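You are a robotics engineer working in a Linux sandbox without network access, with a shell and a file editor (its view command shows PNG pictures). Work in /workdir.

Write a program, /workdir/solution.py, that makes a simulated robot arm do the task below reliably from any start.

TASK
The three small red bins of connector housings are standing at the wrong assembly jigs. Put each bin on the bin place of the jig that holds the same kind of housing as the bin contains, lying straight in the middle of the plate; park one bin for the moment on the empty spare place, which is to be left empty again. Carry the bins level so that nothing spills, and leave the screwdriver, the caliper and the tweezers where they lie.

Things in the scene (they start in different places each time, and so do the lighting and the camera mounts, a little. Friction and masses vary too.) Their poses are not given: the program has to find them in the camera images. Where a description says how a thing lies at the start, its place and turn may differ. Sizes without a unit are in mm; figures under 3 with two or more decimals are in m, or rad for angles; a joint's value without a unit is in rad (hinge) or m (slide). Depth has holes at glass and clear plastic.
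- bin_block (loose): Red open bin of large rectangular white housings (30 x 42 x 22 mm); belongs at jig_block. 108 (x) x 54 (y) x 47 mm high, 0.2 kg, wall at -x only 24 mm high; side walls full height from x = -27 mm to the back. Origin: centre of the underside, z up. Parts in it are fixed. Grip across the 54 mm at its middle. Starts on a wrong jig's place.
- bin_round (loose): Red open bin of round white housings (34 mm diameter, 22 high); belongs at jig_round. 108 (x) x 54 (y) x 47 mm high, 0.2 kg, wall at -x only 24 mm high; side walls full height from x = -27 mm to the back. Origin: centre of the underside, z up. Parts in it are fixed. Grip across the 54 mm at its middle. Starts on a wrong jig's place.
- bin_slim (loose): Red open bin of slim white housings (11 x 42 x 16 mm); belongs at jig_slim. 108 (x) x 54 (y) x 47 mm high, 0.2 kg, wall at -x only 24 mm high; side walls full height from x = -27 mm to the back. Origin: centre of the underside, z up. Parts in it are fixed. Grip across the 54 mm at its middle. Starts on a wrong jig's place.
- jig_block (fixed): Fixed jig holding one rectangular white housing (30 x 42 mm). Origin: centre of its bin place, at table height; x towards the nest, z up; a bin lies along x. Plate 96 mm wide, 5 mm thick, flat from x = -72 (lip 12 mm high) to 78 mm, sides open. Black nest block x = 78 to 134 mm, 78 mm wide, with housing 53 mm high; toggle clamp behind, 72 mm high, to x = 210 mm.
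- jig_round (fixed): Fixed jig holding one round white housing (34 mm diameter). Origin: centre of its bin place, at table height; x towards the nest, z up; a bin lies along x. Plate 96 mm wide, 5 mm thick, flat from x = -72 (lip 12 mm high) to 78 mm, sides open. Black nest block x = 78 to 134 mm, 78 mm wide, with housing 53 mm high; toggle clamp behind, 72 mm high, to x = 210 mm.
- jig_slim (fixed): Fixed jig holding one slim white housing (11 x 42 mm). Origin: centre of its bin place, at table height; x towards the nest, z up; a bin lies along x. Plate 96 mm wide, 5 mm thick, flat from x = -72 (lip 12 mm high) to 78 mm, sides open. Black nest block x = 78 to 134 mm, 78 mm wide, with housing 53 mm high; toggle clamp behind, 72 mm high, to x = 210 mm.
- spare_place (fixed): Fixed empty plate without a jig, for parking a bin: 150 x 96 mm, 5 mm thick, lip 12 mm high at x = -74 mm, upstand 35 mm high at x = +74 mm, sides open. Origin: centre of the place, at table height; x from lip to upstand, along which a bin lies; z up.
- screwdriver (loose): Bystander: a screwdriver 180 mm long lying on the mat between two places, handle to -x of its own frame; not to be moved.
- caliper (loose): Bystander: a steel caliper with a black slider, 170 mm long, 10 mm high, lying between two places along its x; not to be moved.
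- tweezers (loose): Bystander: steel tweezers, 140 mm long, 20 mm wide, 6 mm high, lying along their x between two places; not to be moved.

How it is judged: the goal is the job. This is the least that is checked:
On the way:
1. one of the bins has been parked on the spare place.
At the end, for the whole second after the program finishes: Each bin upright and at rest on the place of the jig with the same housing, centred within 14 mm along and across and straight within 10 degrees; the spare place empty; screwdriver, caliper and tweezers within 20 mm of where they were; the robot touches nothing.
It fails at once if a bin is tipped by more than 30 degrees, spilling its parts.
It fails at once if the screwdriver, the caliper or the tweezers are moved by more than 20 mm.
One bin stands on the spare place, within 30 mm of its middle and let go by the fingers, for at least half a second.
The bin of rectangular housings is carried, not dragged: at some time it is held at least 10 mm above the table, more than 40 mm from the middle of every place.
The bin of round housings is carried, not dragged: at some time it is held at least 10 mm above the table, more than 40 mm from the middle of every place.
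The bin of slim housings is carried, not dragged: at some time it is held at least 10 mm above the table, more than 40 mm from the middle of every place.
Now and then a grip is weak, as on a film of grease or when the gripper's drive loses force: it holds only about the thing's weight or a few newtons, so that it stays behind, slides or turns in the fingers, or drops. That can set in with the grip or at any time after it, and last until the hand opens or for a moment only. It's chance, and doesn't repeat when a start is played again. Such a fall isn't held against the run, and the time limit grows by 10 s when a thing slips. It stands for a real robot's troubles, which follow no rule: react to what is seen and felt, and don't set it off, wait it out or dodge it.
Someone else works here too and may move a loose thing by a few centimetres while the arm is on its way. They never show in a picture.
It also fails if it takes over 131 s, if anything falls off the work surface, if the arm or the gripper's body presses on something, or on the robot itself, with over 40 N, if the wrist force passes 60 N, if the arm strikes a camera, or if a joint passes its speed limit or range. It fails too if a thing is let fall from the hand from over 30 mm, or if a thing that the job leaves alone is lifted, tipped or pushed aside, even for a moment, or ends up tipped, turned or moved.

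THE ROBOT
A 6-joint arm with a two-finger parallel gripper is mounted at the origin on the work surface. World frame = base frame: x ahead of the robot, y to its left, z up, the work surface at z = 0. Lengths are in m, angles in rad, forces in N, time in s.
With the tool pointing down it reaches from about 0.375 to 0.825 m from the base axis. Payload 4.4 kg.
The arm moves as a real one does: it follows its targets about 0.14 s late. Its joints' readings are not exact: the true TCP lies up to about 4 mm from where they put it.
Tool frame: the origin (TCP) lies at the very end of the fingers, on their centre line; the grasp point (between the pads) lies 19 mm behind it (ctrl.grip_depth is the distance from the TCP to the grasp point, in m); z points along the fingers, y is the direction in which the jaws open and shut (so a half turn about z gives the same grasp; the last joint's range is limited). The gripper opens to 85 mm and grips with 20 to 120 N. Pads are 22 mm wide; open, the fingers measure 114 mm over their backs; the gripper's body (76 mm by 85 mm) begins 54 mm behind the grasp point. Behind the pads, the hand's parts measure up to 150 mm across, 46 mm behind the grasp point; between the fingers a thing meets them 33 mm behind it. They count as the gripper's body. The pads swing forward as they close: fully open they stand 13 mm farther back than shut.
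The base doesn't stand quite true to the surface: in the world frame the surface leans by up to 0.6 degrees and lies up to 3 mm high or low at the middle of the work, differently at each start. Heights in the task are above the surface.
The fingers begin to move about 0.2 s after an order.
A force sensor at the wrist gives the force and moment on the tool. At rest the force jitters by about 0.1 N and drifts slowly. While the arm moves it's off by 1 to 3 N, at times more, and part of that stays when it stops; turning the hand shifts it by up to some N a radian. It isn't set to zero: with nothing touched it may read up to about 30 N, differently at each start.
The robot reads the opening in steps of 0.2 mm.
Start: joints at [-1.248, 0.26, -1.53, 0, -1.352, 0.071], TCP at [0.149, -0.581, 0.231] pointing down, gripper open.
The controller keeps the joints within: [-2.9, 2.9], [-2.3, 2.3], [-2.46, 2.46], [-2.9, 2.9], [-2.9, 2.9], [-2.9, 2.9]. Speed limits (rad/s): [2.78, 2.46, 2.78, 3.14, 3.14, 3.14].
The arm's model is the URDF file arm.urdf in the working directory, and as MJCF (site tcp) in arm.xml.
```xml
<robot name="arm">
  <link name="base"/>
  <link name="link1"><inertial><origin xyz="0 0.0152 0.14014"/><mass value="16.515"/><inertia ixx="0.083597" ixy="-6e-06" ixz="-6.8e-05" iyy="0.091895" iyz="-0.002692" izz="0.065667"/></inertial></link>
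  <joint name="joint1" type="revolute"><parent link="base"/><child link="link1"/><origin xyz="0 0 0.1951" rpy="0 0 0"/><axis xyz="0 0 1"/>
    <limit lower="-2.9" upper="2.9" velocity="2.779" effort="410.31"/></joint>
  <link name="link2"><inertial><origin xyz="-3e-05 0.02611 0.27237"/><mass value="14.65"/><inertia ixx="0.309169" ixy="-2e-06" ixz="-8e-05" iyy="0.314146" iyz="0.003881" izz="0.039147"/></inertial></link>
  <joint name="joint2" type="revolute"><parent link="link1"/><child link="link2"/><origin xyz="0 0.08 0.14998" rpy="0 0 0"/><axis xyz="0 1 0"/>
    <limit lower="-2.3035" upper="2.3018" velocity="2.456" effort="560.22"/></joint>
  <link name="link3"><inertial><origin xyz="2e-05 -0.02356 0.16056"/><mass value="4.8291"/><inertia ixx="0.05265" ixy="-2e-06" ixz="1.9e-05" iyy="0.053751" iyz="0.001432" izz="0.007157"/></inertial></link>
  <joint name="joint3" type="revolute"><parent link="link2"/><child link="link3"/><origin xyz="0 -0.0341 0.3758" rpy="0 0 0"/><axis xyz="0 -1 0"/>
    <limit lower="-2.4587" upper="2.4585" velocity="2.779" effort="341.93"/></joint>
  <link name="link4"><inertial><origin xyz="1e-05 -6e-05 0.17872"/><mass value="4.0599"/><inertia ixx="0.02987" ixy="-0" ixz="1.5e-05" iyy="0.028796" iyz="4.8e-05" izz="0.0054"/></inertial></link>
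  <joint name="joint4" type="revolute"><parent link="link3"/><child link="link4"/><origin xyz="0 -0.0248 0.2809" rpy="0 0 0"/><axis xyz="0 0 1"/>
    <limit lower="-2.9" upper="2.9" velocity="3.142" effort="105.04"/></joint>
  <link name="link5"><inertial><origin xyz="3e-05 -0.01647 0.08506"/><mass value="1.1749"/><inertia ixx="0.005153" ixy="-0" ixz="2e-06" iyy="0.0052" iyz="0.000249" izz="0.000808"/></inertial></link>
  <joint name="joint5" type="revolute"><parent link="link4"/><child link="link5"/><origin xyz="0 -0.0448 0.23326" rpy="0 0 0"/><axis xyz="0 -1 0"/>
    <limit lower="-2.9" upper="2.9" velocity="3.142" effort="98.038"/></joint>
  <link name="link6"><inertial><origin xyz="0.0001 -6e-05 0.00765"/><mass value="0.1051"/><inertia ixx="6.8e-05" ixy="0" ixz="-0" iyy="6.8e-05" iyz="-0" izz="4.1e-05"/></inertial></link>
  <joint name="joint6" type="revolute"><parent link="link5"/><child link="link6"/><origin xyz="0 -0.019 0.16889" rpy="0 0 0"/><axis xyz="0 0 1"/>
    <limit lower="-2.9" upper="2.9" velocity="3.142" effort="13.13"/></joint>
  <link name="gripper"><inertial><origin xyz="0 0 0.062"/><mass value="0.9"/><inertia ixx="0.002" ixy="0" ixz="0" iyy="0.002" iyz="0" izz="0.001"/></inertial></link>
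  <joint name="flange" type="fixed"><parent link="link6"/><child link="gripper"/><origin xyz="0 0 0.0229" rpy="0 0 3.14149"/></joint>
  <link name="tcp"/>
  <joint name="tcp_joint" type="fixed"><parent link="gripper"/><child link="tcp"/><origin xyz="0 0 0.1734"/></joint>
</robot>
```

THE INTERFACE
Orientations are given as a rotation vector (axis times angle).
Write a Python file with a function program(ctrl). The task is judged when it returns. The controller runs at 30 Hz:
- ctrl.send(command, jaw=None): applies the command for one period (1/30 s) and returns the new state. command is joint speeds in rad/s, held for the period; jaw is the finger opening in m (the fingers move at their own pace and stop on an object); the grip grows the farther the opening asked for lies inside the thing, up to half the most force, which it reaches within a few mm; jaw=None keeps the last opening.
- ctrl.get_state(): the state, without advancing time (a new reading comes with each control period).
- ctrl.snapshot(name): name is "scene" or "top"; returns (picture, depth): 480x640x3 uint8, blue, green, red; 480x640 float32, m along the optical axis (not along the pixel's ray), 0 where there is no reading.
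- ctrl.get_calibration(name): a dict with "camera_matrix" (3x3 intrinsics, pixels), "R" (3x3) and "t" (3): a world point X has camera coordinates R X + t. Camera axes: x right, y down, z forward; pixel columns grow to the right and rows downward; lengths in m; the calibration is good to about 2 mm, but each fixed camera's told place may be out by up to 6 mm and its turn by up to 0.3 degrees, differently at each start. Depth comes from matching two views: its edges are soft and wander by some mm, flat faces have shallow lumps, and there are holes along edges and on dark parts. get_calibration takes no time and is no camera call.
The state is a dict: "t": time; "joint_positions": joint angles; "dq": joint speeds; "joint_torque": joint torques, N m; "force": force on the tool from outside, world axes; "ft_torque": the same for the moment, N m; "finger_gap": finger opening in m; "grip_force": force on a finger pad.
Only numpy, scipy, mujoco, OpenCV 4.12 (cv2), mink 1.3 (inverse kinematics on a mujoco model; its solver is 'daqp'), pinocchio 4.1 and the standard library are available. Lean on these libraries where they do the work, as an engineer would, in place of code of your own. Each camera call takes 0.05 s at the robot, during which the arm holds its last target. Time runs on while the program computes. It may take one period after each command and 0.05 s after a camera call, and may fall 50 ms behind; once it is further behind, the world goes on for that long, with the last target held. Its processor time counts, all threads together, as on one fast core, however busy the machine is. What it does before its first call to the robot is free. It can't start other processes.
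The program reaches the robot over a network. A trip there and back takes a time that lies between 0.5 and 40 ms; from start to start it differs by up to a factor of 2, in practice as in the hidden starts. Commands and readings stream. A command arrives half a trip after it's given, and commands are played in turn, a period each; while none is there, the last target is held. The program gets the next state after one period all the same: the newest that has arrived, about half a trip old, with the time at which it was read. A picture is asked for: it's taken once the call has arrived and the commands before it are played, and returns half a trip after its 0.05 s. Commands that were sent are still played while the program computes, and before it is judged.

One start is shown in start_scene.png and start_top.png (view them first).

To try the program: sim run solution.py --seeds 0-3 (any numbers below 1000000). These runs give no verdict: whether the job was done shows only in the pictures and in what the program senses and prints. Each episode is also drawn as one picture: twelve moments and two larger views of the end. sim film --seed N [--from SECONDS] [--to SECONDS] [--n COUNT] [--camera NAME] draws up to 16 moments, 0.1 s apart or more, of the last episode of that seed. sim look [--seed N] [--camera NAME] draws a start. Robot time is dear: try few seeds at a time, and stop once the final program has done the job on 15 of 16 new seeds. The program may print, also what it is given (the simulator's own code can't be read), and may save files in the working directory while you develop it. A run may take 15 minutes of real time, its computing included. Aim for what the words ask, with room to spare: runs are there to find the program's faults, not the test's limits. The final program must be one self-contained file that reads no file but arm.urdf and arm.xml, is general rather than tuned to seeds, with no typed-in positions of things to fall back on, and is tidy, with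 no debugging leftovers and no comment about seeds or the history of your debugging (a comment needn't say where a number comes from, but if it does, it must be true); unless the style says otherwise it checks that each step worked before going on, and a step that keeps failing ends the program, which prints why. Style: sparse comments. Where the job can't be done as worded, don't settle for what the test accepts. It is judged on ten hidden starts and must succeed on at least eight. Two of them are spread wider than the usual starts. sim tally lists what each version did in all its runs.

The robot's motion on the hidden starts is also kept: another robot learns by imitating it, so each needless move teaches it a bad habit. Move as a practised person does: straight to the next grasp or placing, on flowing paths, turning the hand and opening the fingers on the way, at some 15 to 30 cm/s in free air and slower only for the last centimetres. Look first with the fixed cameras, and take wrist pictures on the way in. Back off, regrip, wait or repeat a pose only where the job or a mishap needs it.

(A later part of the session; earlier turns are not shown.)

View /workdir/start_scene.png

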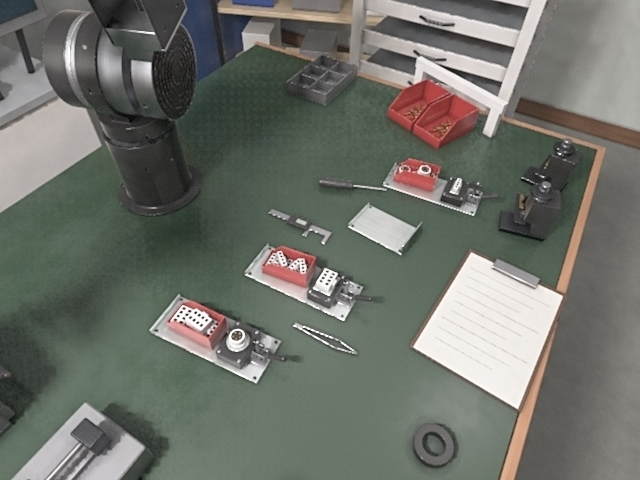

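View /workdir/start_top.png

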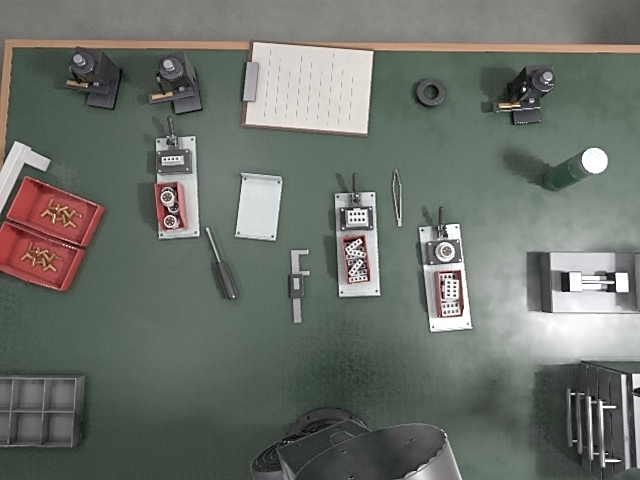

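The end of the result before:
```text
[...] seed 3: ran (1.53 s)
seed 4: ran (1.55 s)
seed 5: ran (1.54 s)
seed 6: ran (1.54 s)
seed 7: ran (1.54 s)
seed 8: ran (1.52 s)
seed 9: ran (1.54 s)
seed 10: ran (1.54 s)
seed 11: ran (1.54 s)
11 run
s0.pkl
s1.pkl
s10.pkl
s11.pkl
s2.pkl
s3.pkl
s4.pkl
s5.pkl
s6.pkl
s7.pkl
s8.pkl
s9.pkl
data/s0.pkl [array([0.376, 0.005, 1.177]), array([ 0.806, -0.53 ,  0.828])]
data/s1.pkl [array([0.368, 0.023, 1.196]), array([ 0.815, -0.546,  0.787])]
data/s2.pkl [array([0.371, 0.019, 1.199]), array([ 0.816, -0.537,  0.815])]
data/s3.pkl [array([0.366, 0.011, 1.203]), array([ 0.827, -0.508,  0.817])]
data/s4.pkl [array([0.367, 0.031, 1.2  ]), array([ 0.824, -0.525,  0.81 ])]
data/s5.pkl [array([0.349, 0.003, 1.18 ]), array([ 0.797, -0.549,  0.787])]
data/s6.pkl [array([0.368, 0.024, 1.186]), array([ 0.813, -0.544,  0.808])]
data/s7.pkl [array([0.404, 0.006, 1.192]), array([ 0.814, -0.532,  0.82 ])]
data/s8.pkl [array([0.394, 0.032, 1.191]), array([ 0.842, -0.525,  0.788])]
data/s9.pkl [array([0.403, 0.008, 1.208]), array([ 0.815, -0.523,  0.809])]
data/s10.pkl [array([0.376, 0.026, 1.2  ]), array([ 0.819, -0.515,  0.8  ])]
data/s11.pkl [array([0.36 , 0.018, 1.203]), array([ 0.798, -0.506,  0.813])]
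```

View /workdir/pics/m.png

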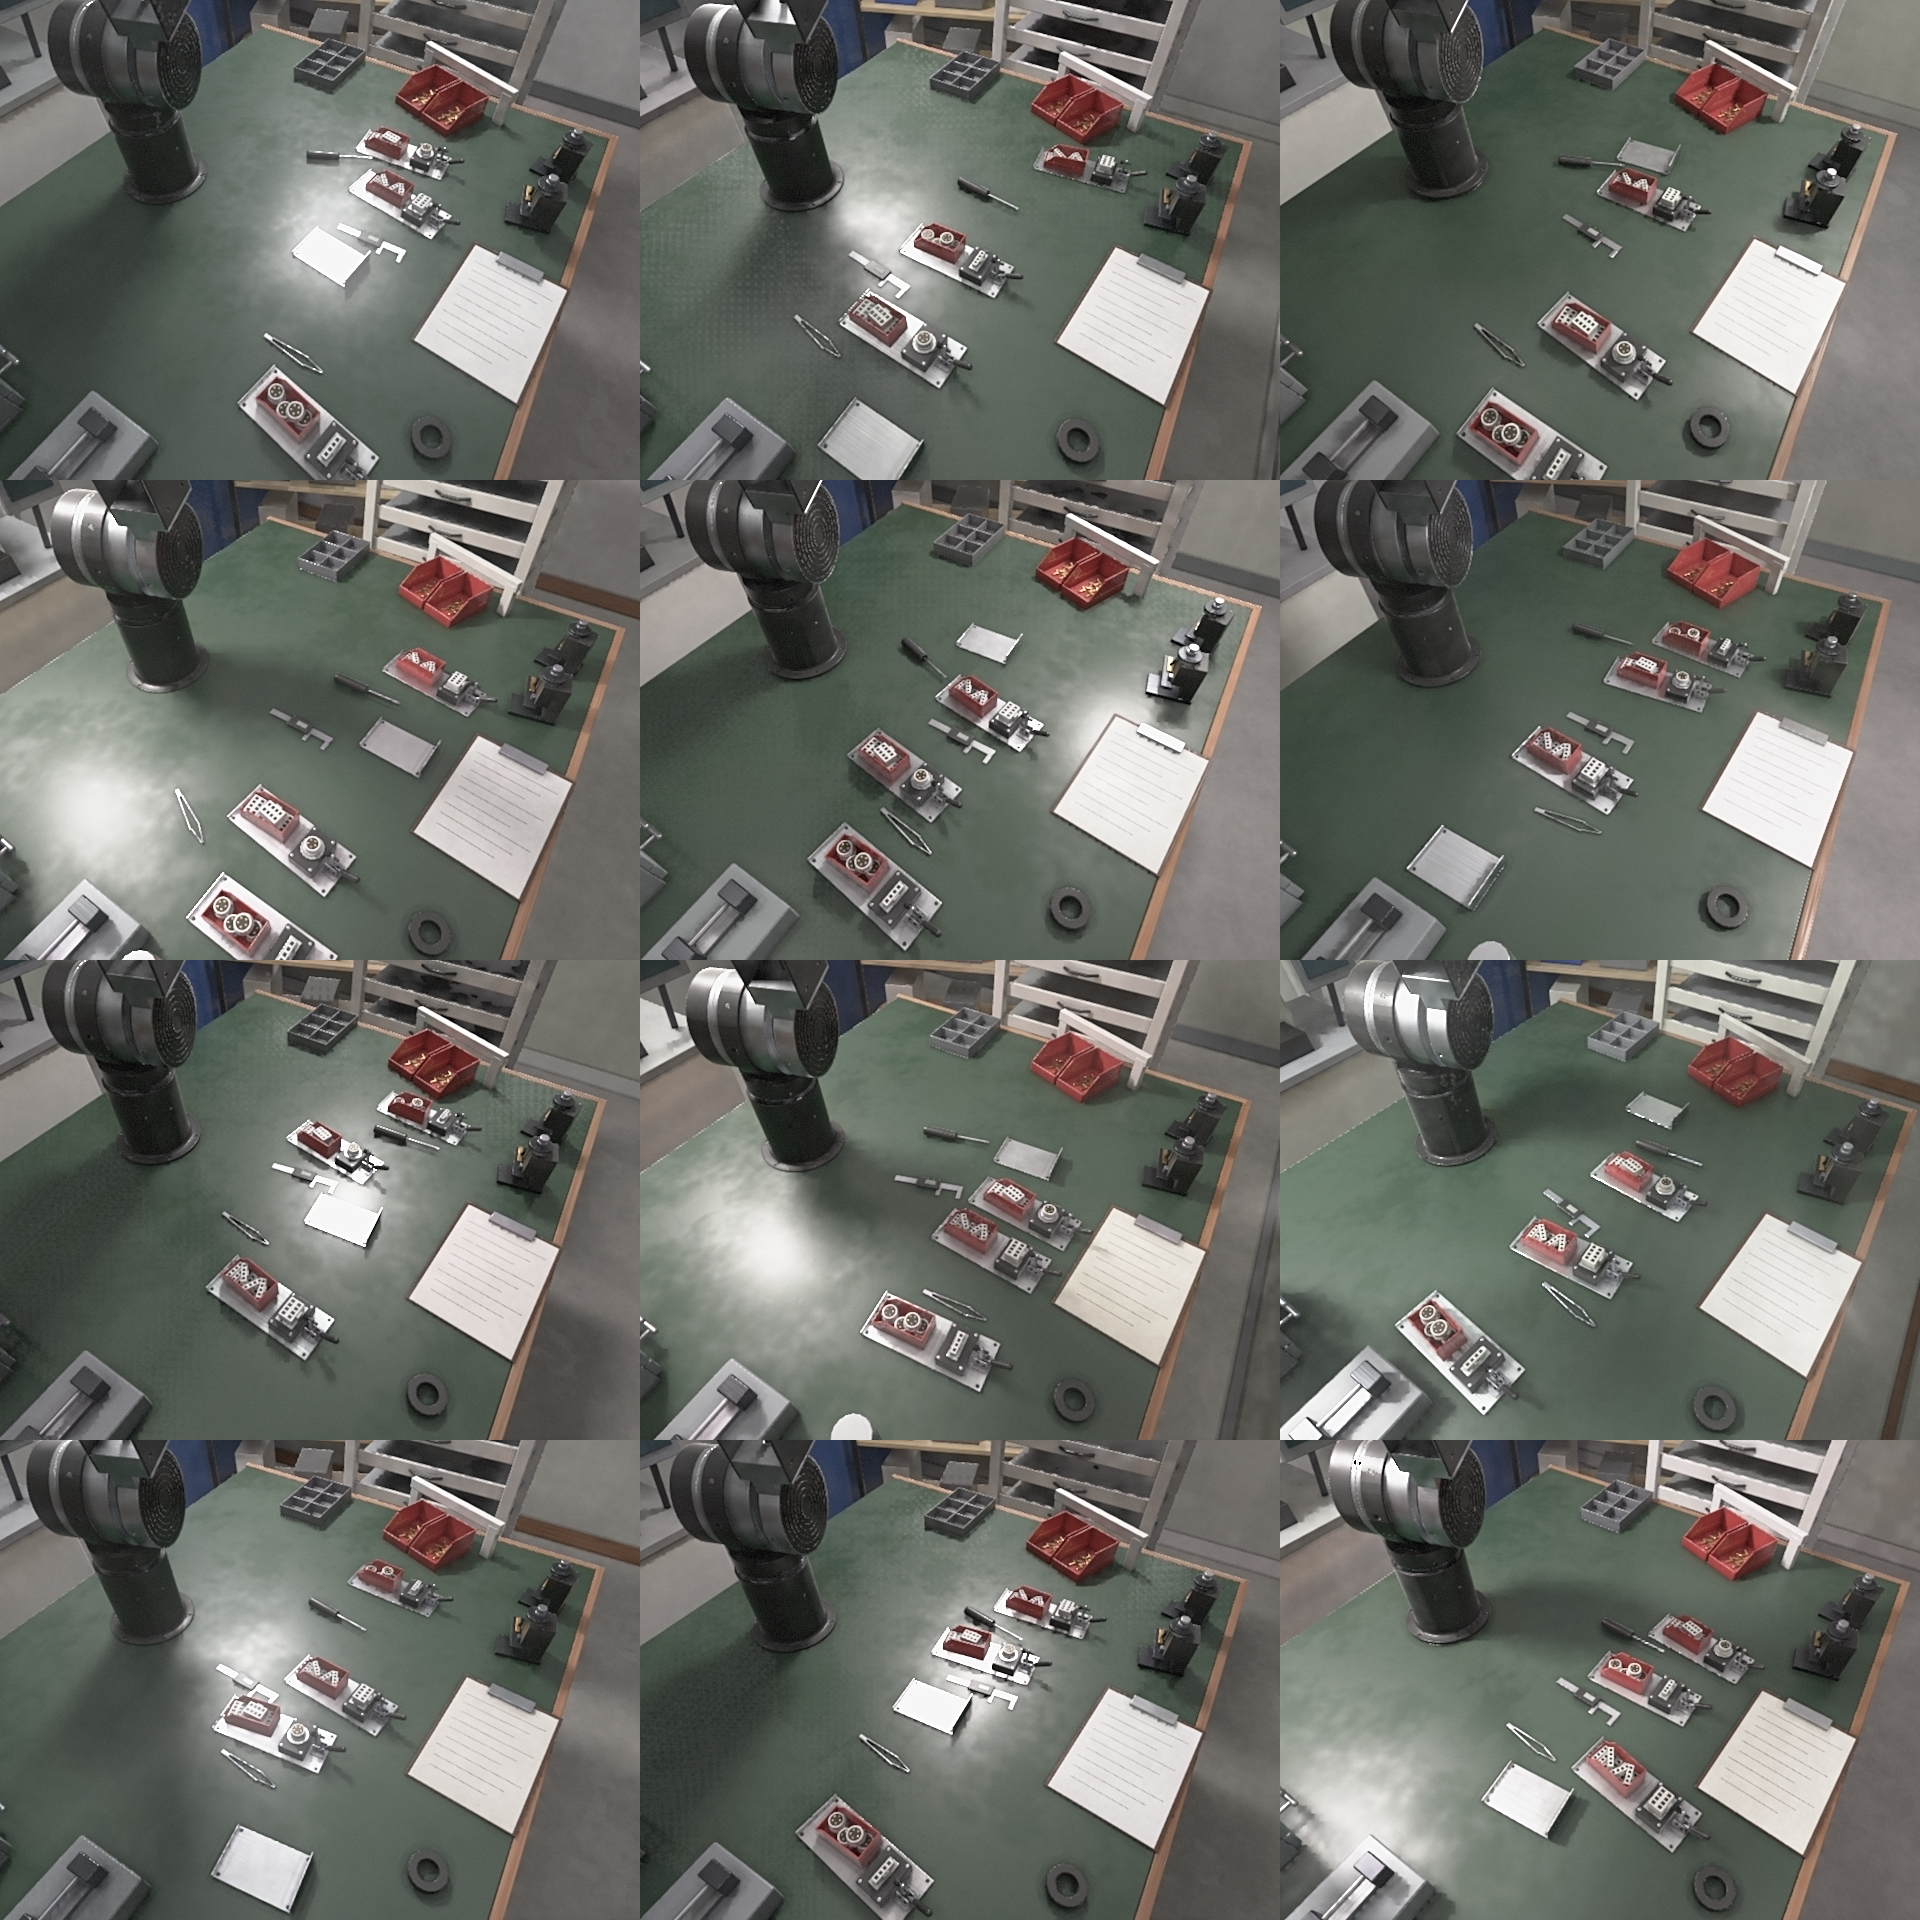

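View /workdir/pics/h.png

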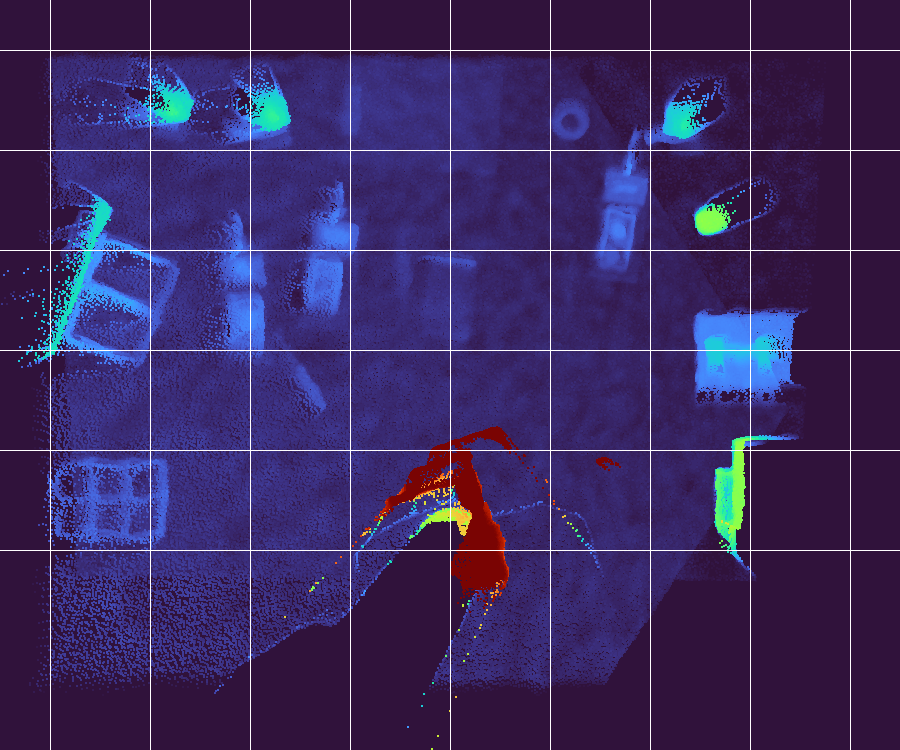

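```bash
cd /workdir; cat > ex.py <<'E'
import pickle,cv2,numpy as np
def cloud(dep,c):
    K=c['camera_matrix'];v,u=np.mgrid[:480,:640]
    P=np.stack([(u-K[0,2])/K[0,0]*dep,(v-K[1,2])/K[1,1]*dep,dep],-1)
    return (P-c['t'])@c['R']
rows=[];res=[];reds=[]
for s in range(12):
    d=pickle.load(open(f'data/s{s}.pkl','rb'))
    for n in('scene','top'):
        im,dep=d[n][0];c=d[n+'_cal'];W=cloud(dep,c)
        m=(dep>0)&(abs(W[...,2])<.02)&(W[...,0]>.25)&(W[...,0]<.85)&(abs(W[...,1])<.5)
        P=W[m];A=np.c_[P[:,0]-.55,P[:,1],np.ones(len(P))];k=np.ones(len(P),bool)
        for i in range(5):
            p=np.linalg.lstsq(A[k],P[k,2],rcond=None)[0];r=P[:,2]-A@p;k=abs(r)<.005
        print(s,n,np.round(p*1000,1),round(r[k].std()*1000,1),end=' | ')
        Z=W[...,2]-(p[0]*(W[...,0]-.55)+p[1]*W[...,1]+p[2])
        if s<3: res.append(cv2.applyColorMap(np.clip(Z/.02*255+128,0,255).astype('u1'),cv2.COLORMAP_TURBO))
        f=im.astype('f4');red=(f[...,2]-f[...,1])/(f[...,2]+f[...,1]+20)
        if s in(0,9,10): reds.append(cv2.cvtColor(np.clip(red*600+60,0,255).astype('u1'),cv2.COLOR_GRAY2BGR))
    print()
    m=((red>.1)&(Z<.07)&(W[...,0]<.9)&(abs(W[...,1])<.53)).astype('u1');m=cv2.morphologyEx(m,cv2.MORPH_CLOSE,np.ones((7,7)))
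    nl,L,st,ce=cv2.connectedComponentsWithStats(m)
    for i in range(1,nl):
        if st[i,4]>200 and s<6:
            P=W[(L==i)&(dep>0)][:,:2].astype('f4');(cx,cy),(a,b),an=cv2.minAreaRect(P)
            an=np.radians(an+(90 if a<b else 0));an=(an+np.pi/2)%np.pi-np.pi/2
            gx,gy=np.meshgrid(np.arange(.23,-.1,-.0007),np.arange(.07,-.07,-.0007),indexing='ij')
            X=cx+gx*np.cos(an)-gy*np.sin(an);Y=cy+gx*np.sin(an)+gy*np.cos(an)
            Q=np.stack([X,Y,.045+p[0]*(X-.55)+p[1]*Y+p[2]],-1)@c['R'].T+c['t'];Q=Q@c['camera_matrix'].T;uv=(Q[...,:2]/Q[...,2:]).astype('f4')
            z=cv2.remap(Z.astype('f4'),uv,None,cv2.INTER_NEAREST)
            rows.append(np.vstack([cv2.remap(im,uv,None,cv2.INTER_CUBIC),cv2.applyColorMap(np.clip(z/.08*255,0,255).astype('u1'),cv2.COLORMAP_TURBO)]))
            zb=cv2.medianBlur(z,5);print('   bin top',zb[gx<.05][zb[gx<.05]<.2].max().round(3))
cv2.imwrite('pics/a.png',np.vstack([np.hstack(rows[:9]),np.hstack(rows[9:18])]))
cv2.imwrite('pics/b.png',np.vstack([np.hstack(res[0::2]),np.hstack(res[1::2]),np.hstack(reds[0::2]),np.hstack(reds[1::2])]))
E
python3 ex.py
```

View /workdir/pics/a.png

View /workdir/pics/b.png

```text
0 scene [-3.7 11.1 11.1] 2.2 | 0 top [1.9 7.5 5. ] 2.4 | 
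   bin top 0.053
   bin top 0.044
   bin top 0.058
1 scene [-7.2  2.9 -4.7] 2.2 | 1 top [-8.7  4.  -3.9] 2.5 | 
   bin top 0.045
   bin top 0.06
   bin top 0.055
2 scene [12.6  1.3 -5.7] 2.2 | 2 top [10.4 -0.8  6.9] 2.4 | 
   bin top 0.055
   bin top 0.051
   bin top 0.041
3 scene [-5.1 -0.8  8.4] 2.3 | 3 top [-5.  -2.1  0.6] 2.5 | 
   bin top 0.046
   bin top 0.054
   bin top 0.057
4 scene [ 3.3 12.6 -2.7] 2.2 | 4 top [ 4.1  7.1 -1.7] 2.5 | 
   bin top 0.056
   bin top 0.046
   bin top 0.054
5 scene [ 1.5 10.1  0.4] 2.2 | 5 top [8.8 6.8 0.7] 2.5 | 
   bin top 0.055
   bin top 0.06
   bin top 0.04
6 scene [-1.4  7.6  1.6] 2.1 | 6 top [ 0.9 10.1 -2.5] 2.5 | 
7 scene [-3.3  2.9 10.9] 2.2 | 7 top [-4.9 -2.5  9.2] 2.4 | 
8 scene [-0.6 -3.7 -0.3] 2.1 | 8 top [-3.3  0.1  5.9] 2.5 | 
9 scene [-2.7  5.5  4.8] 2.2 | 9 top [-6.5  7.   2.3] 2.5 | 
10 scene [-4.6  2.8  1.1] 2.2 | 10 top [-5.6 -3.7 -4. ] 2.5 | 
11 scene [ 2.8 -3.  -4.5] 2.2 | 11 top [ 1.4 -4.6  1.3] 2.4 |
```

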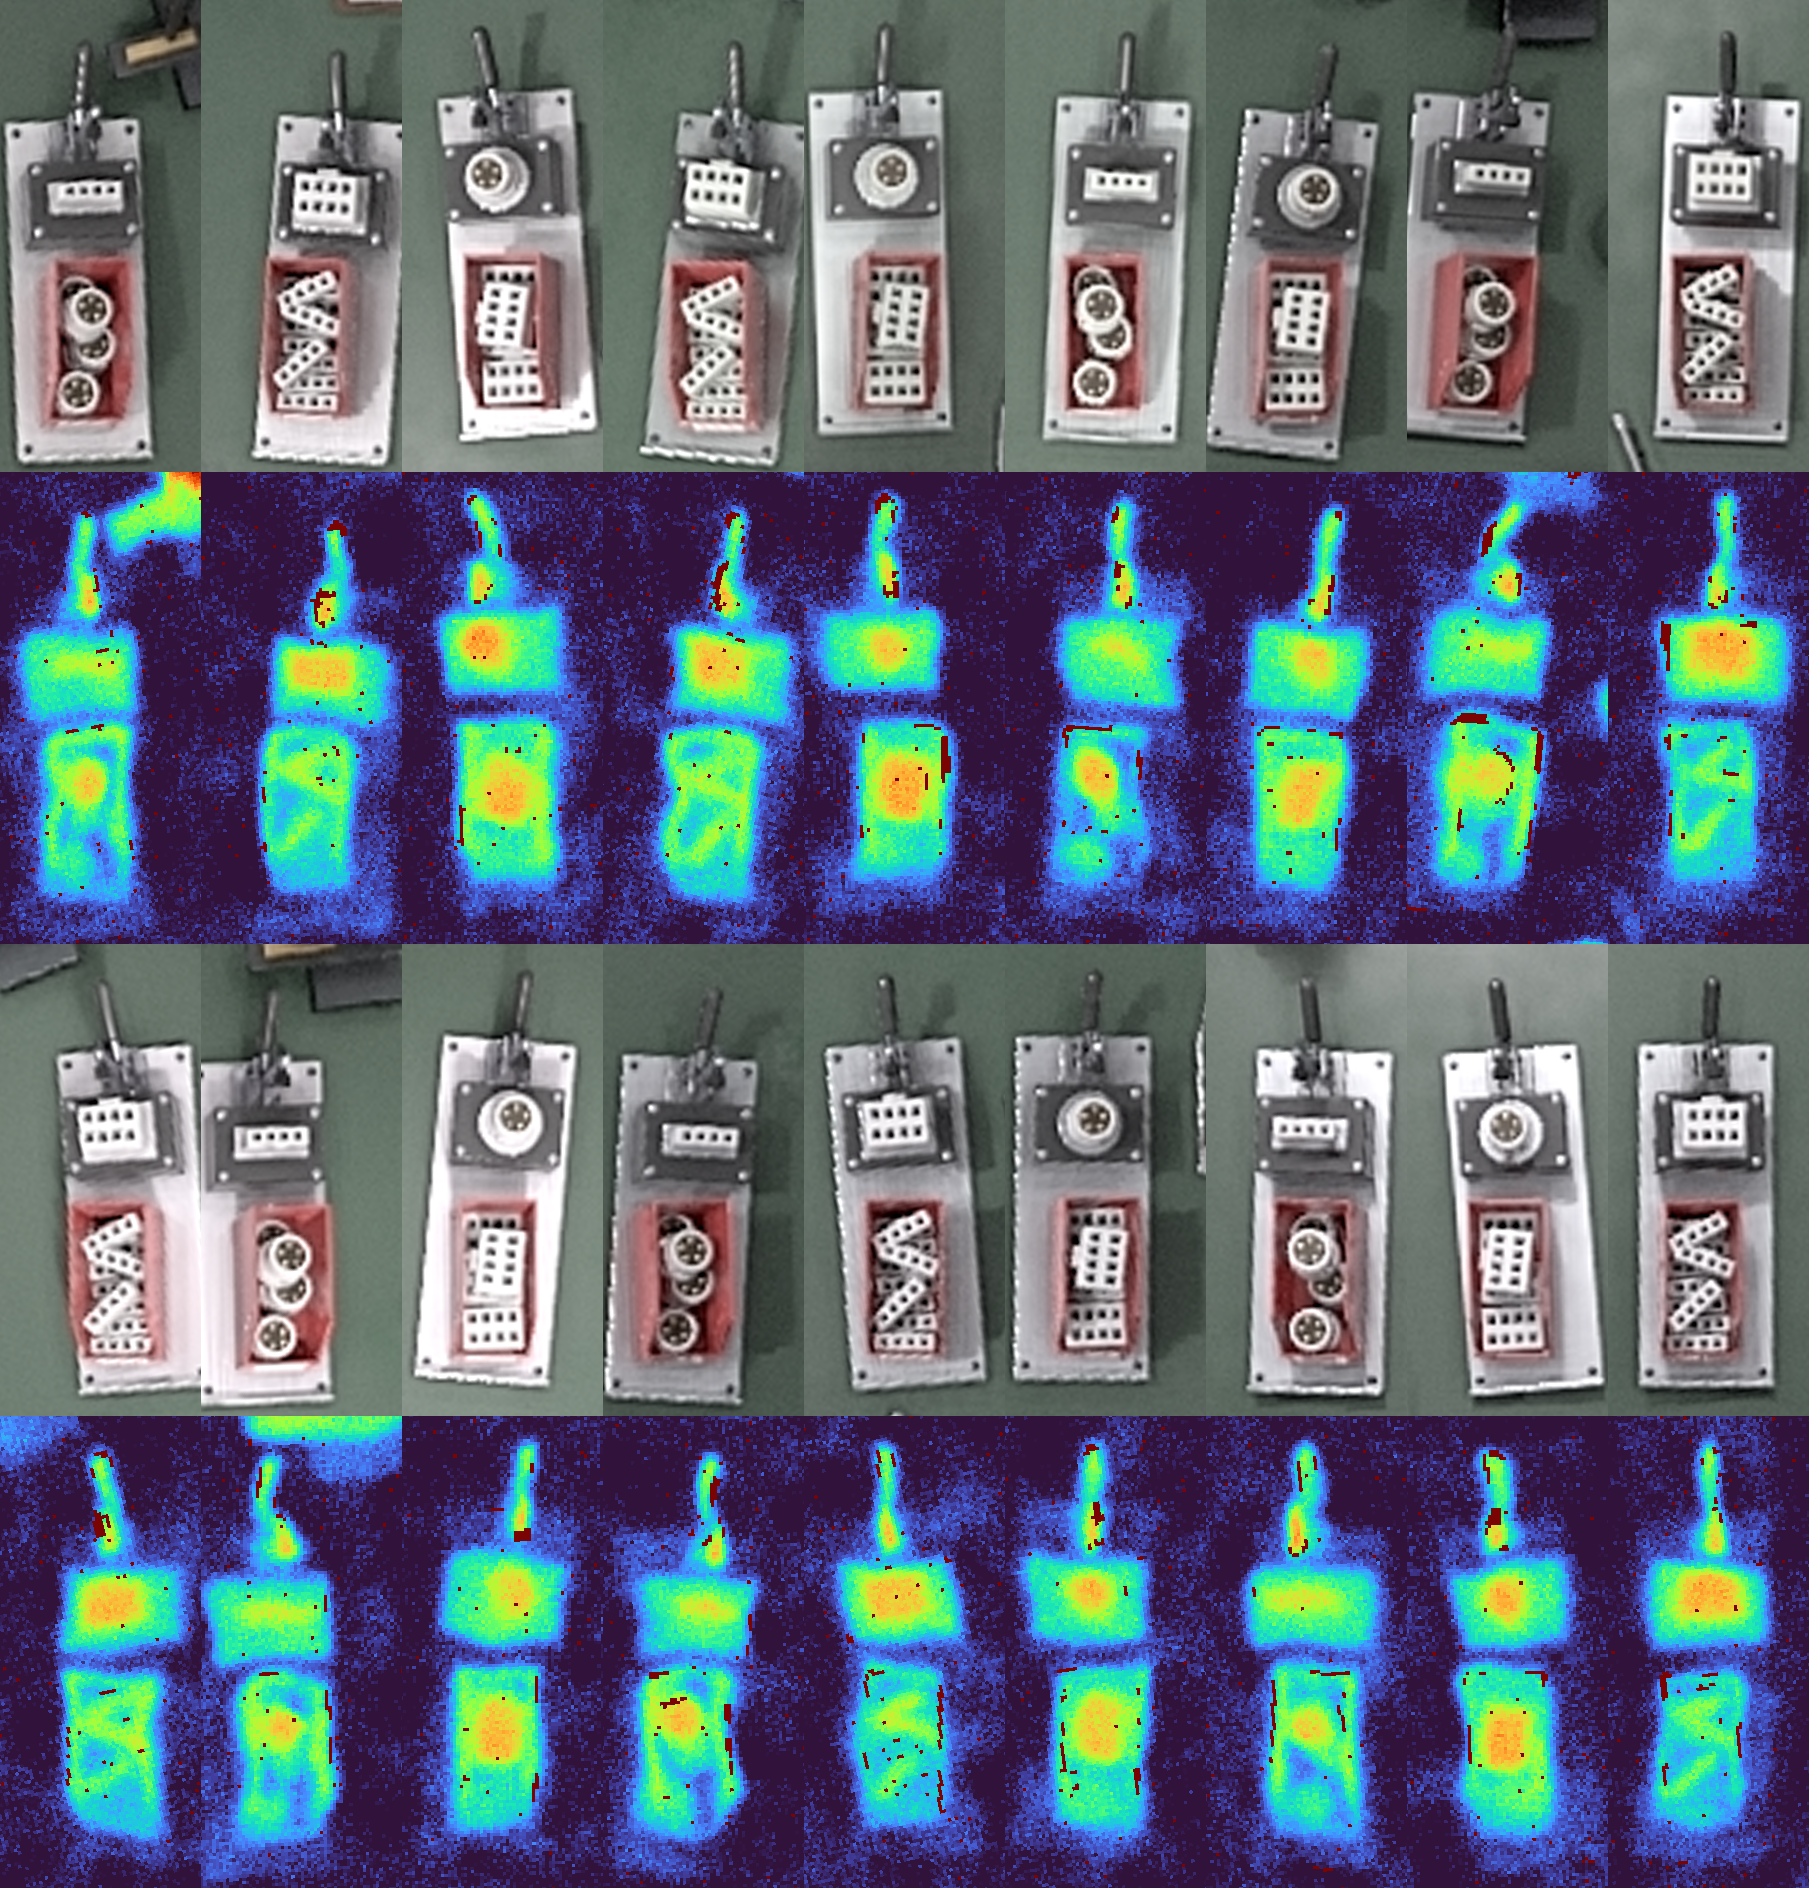

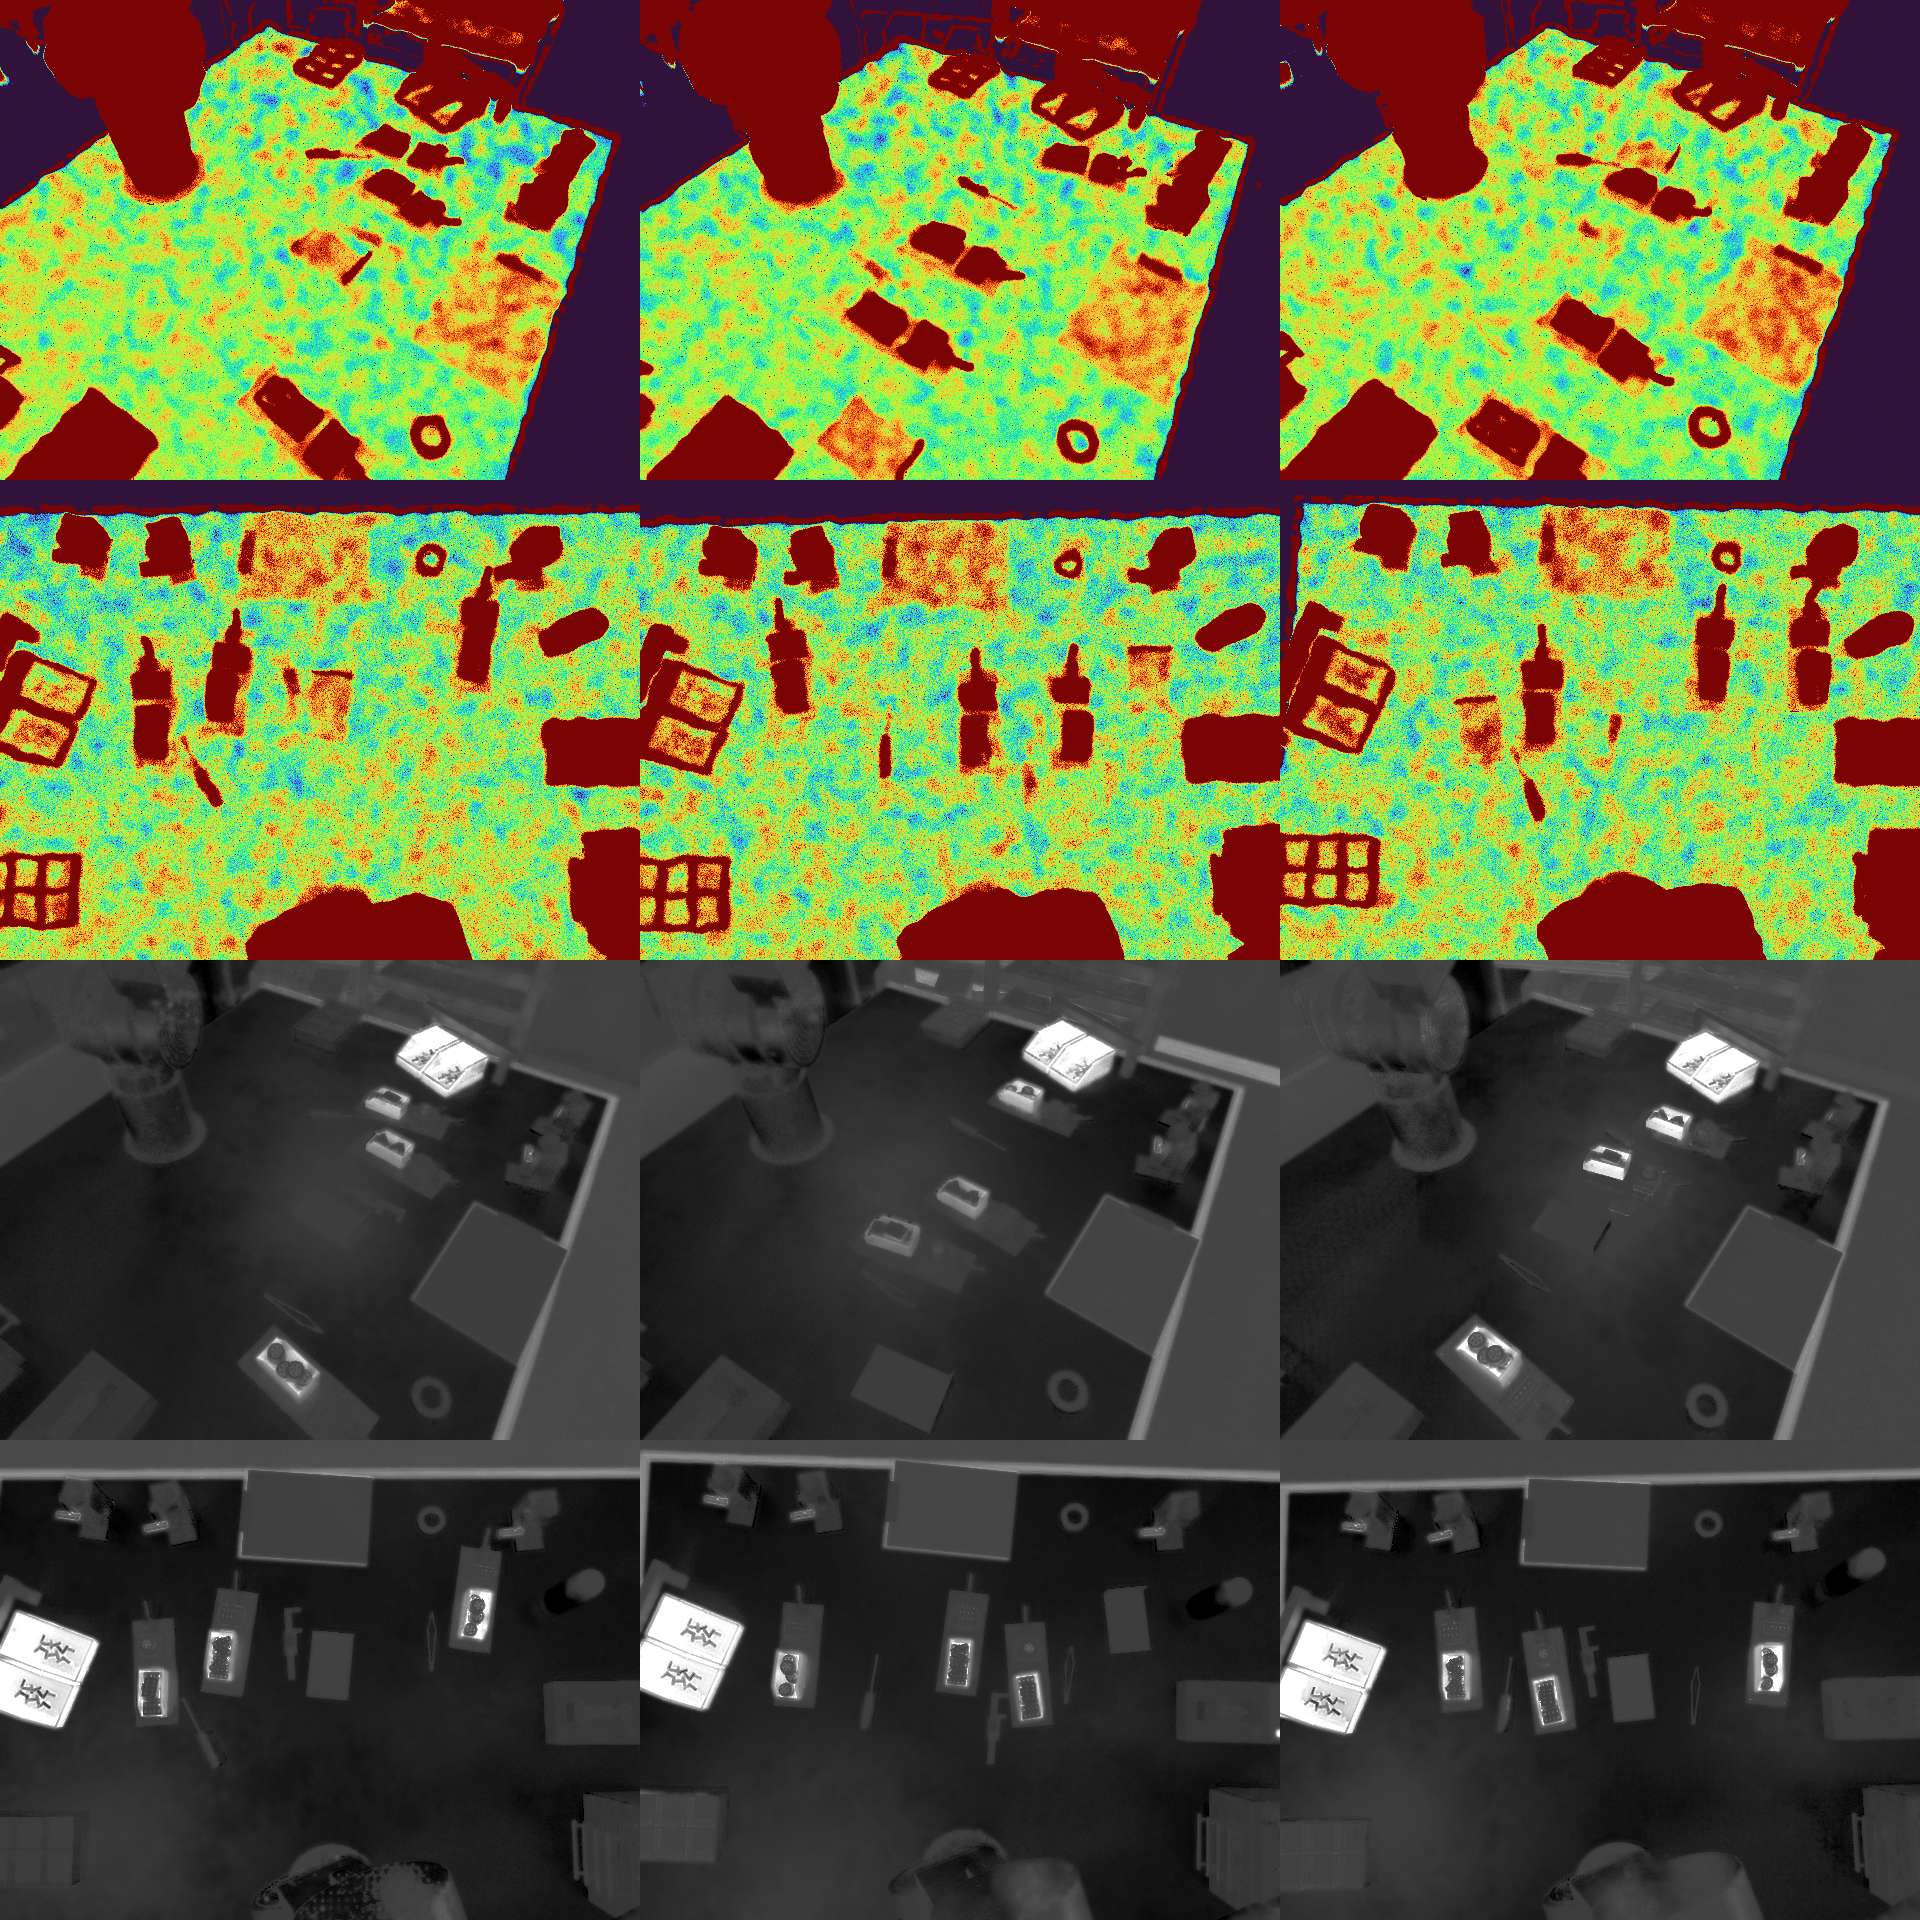

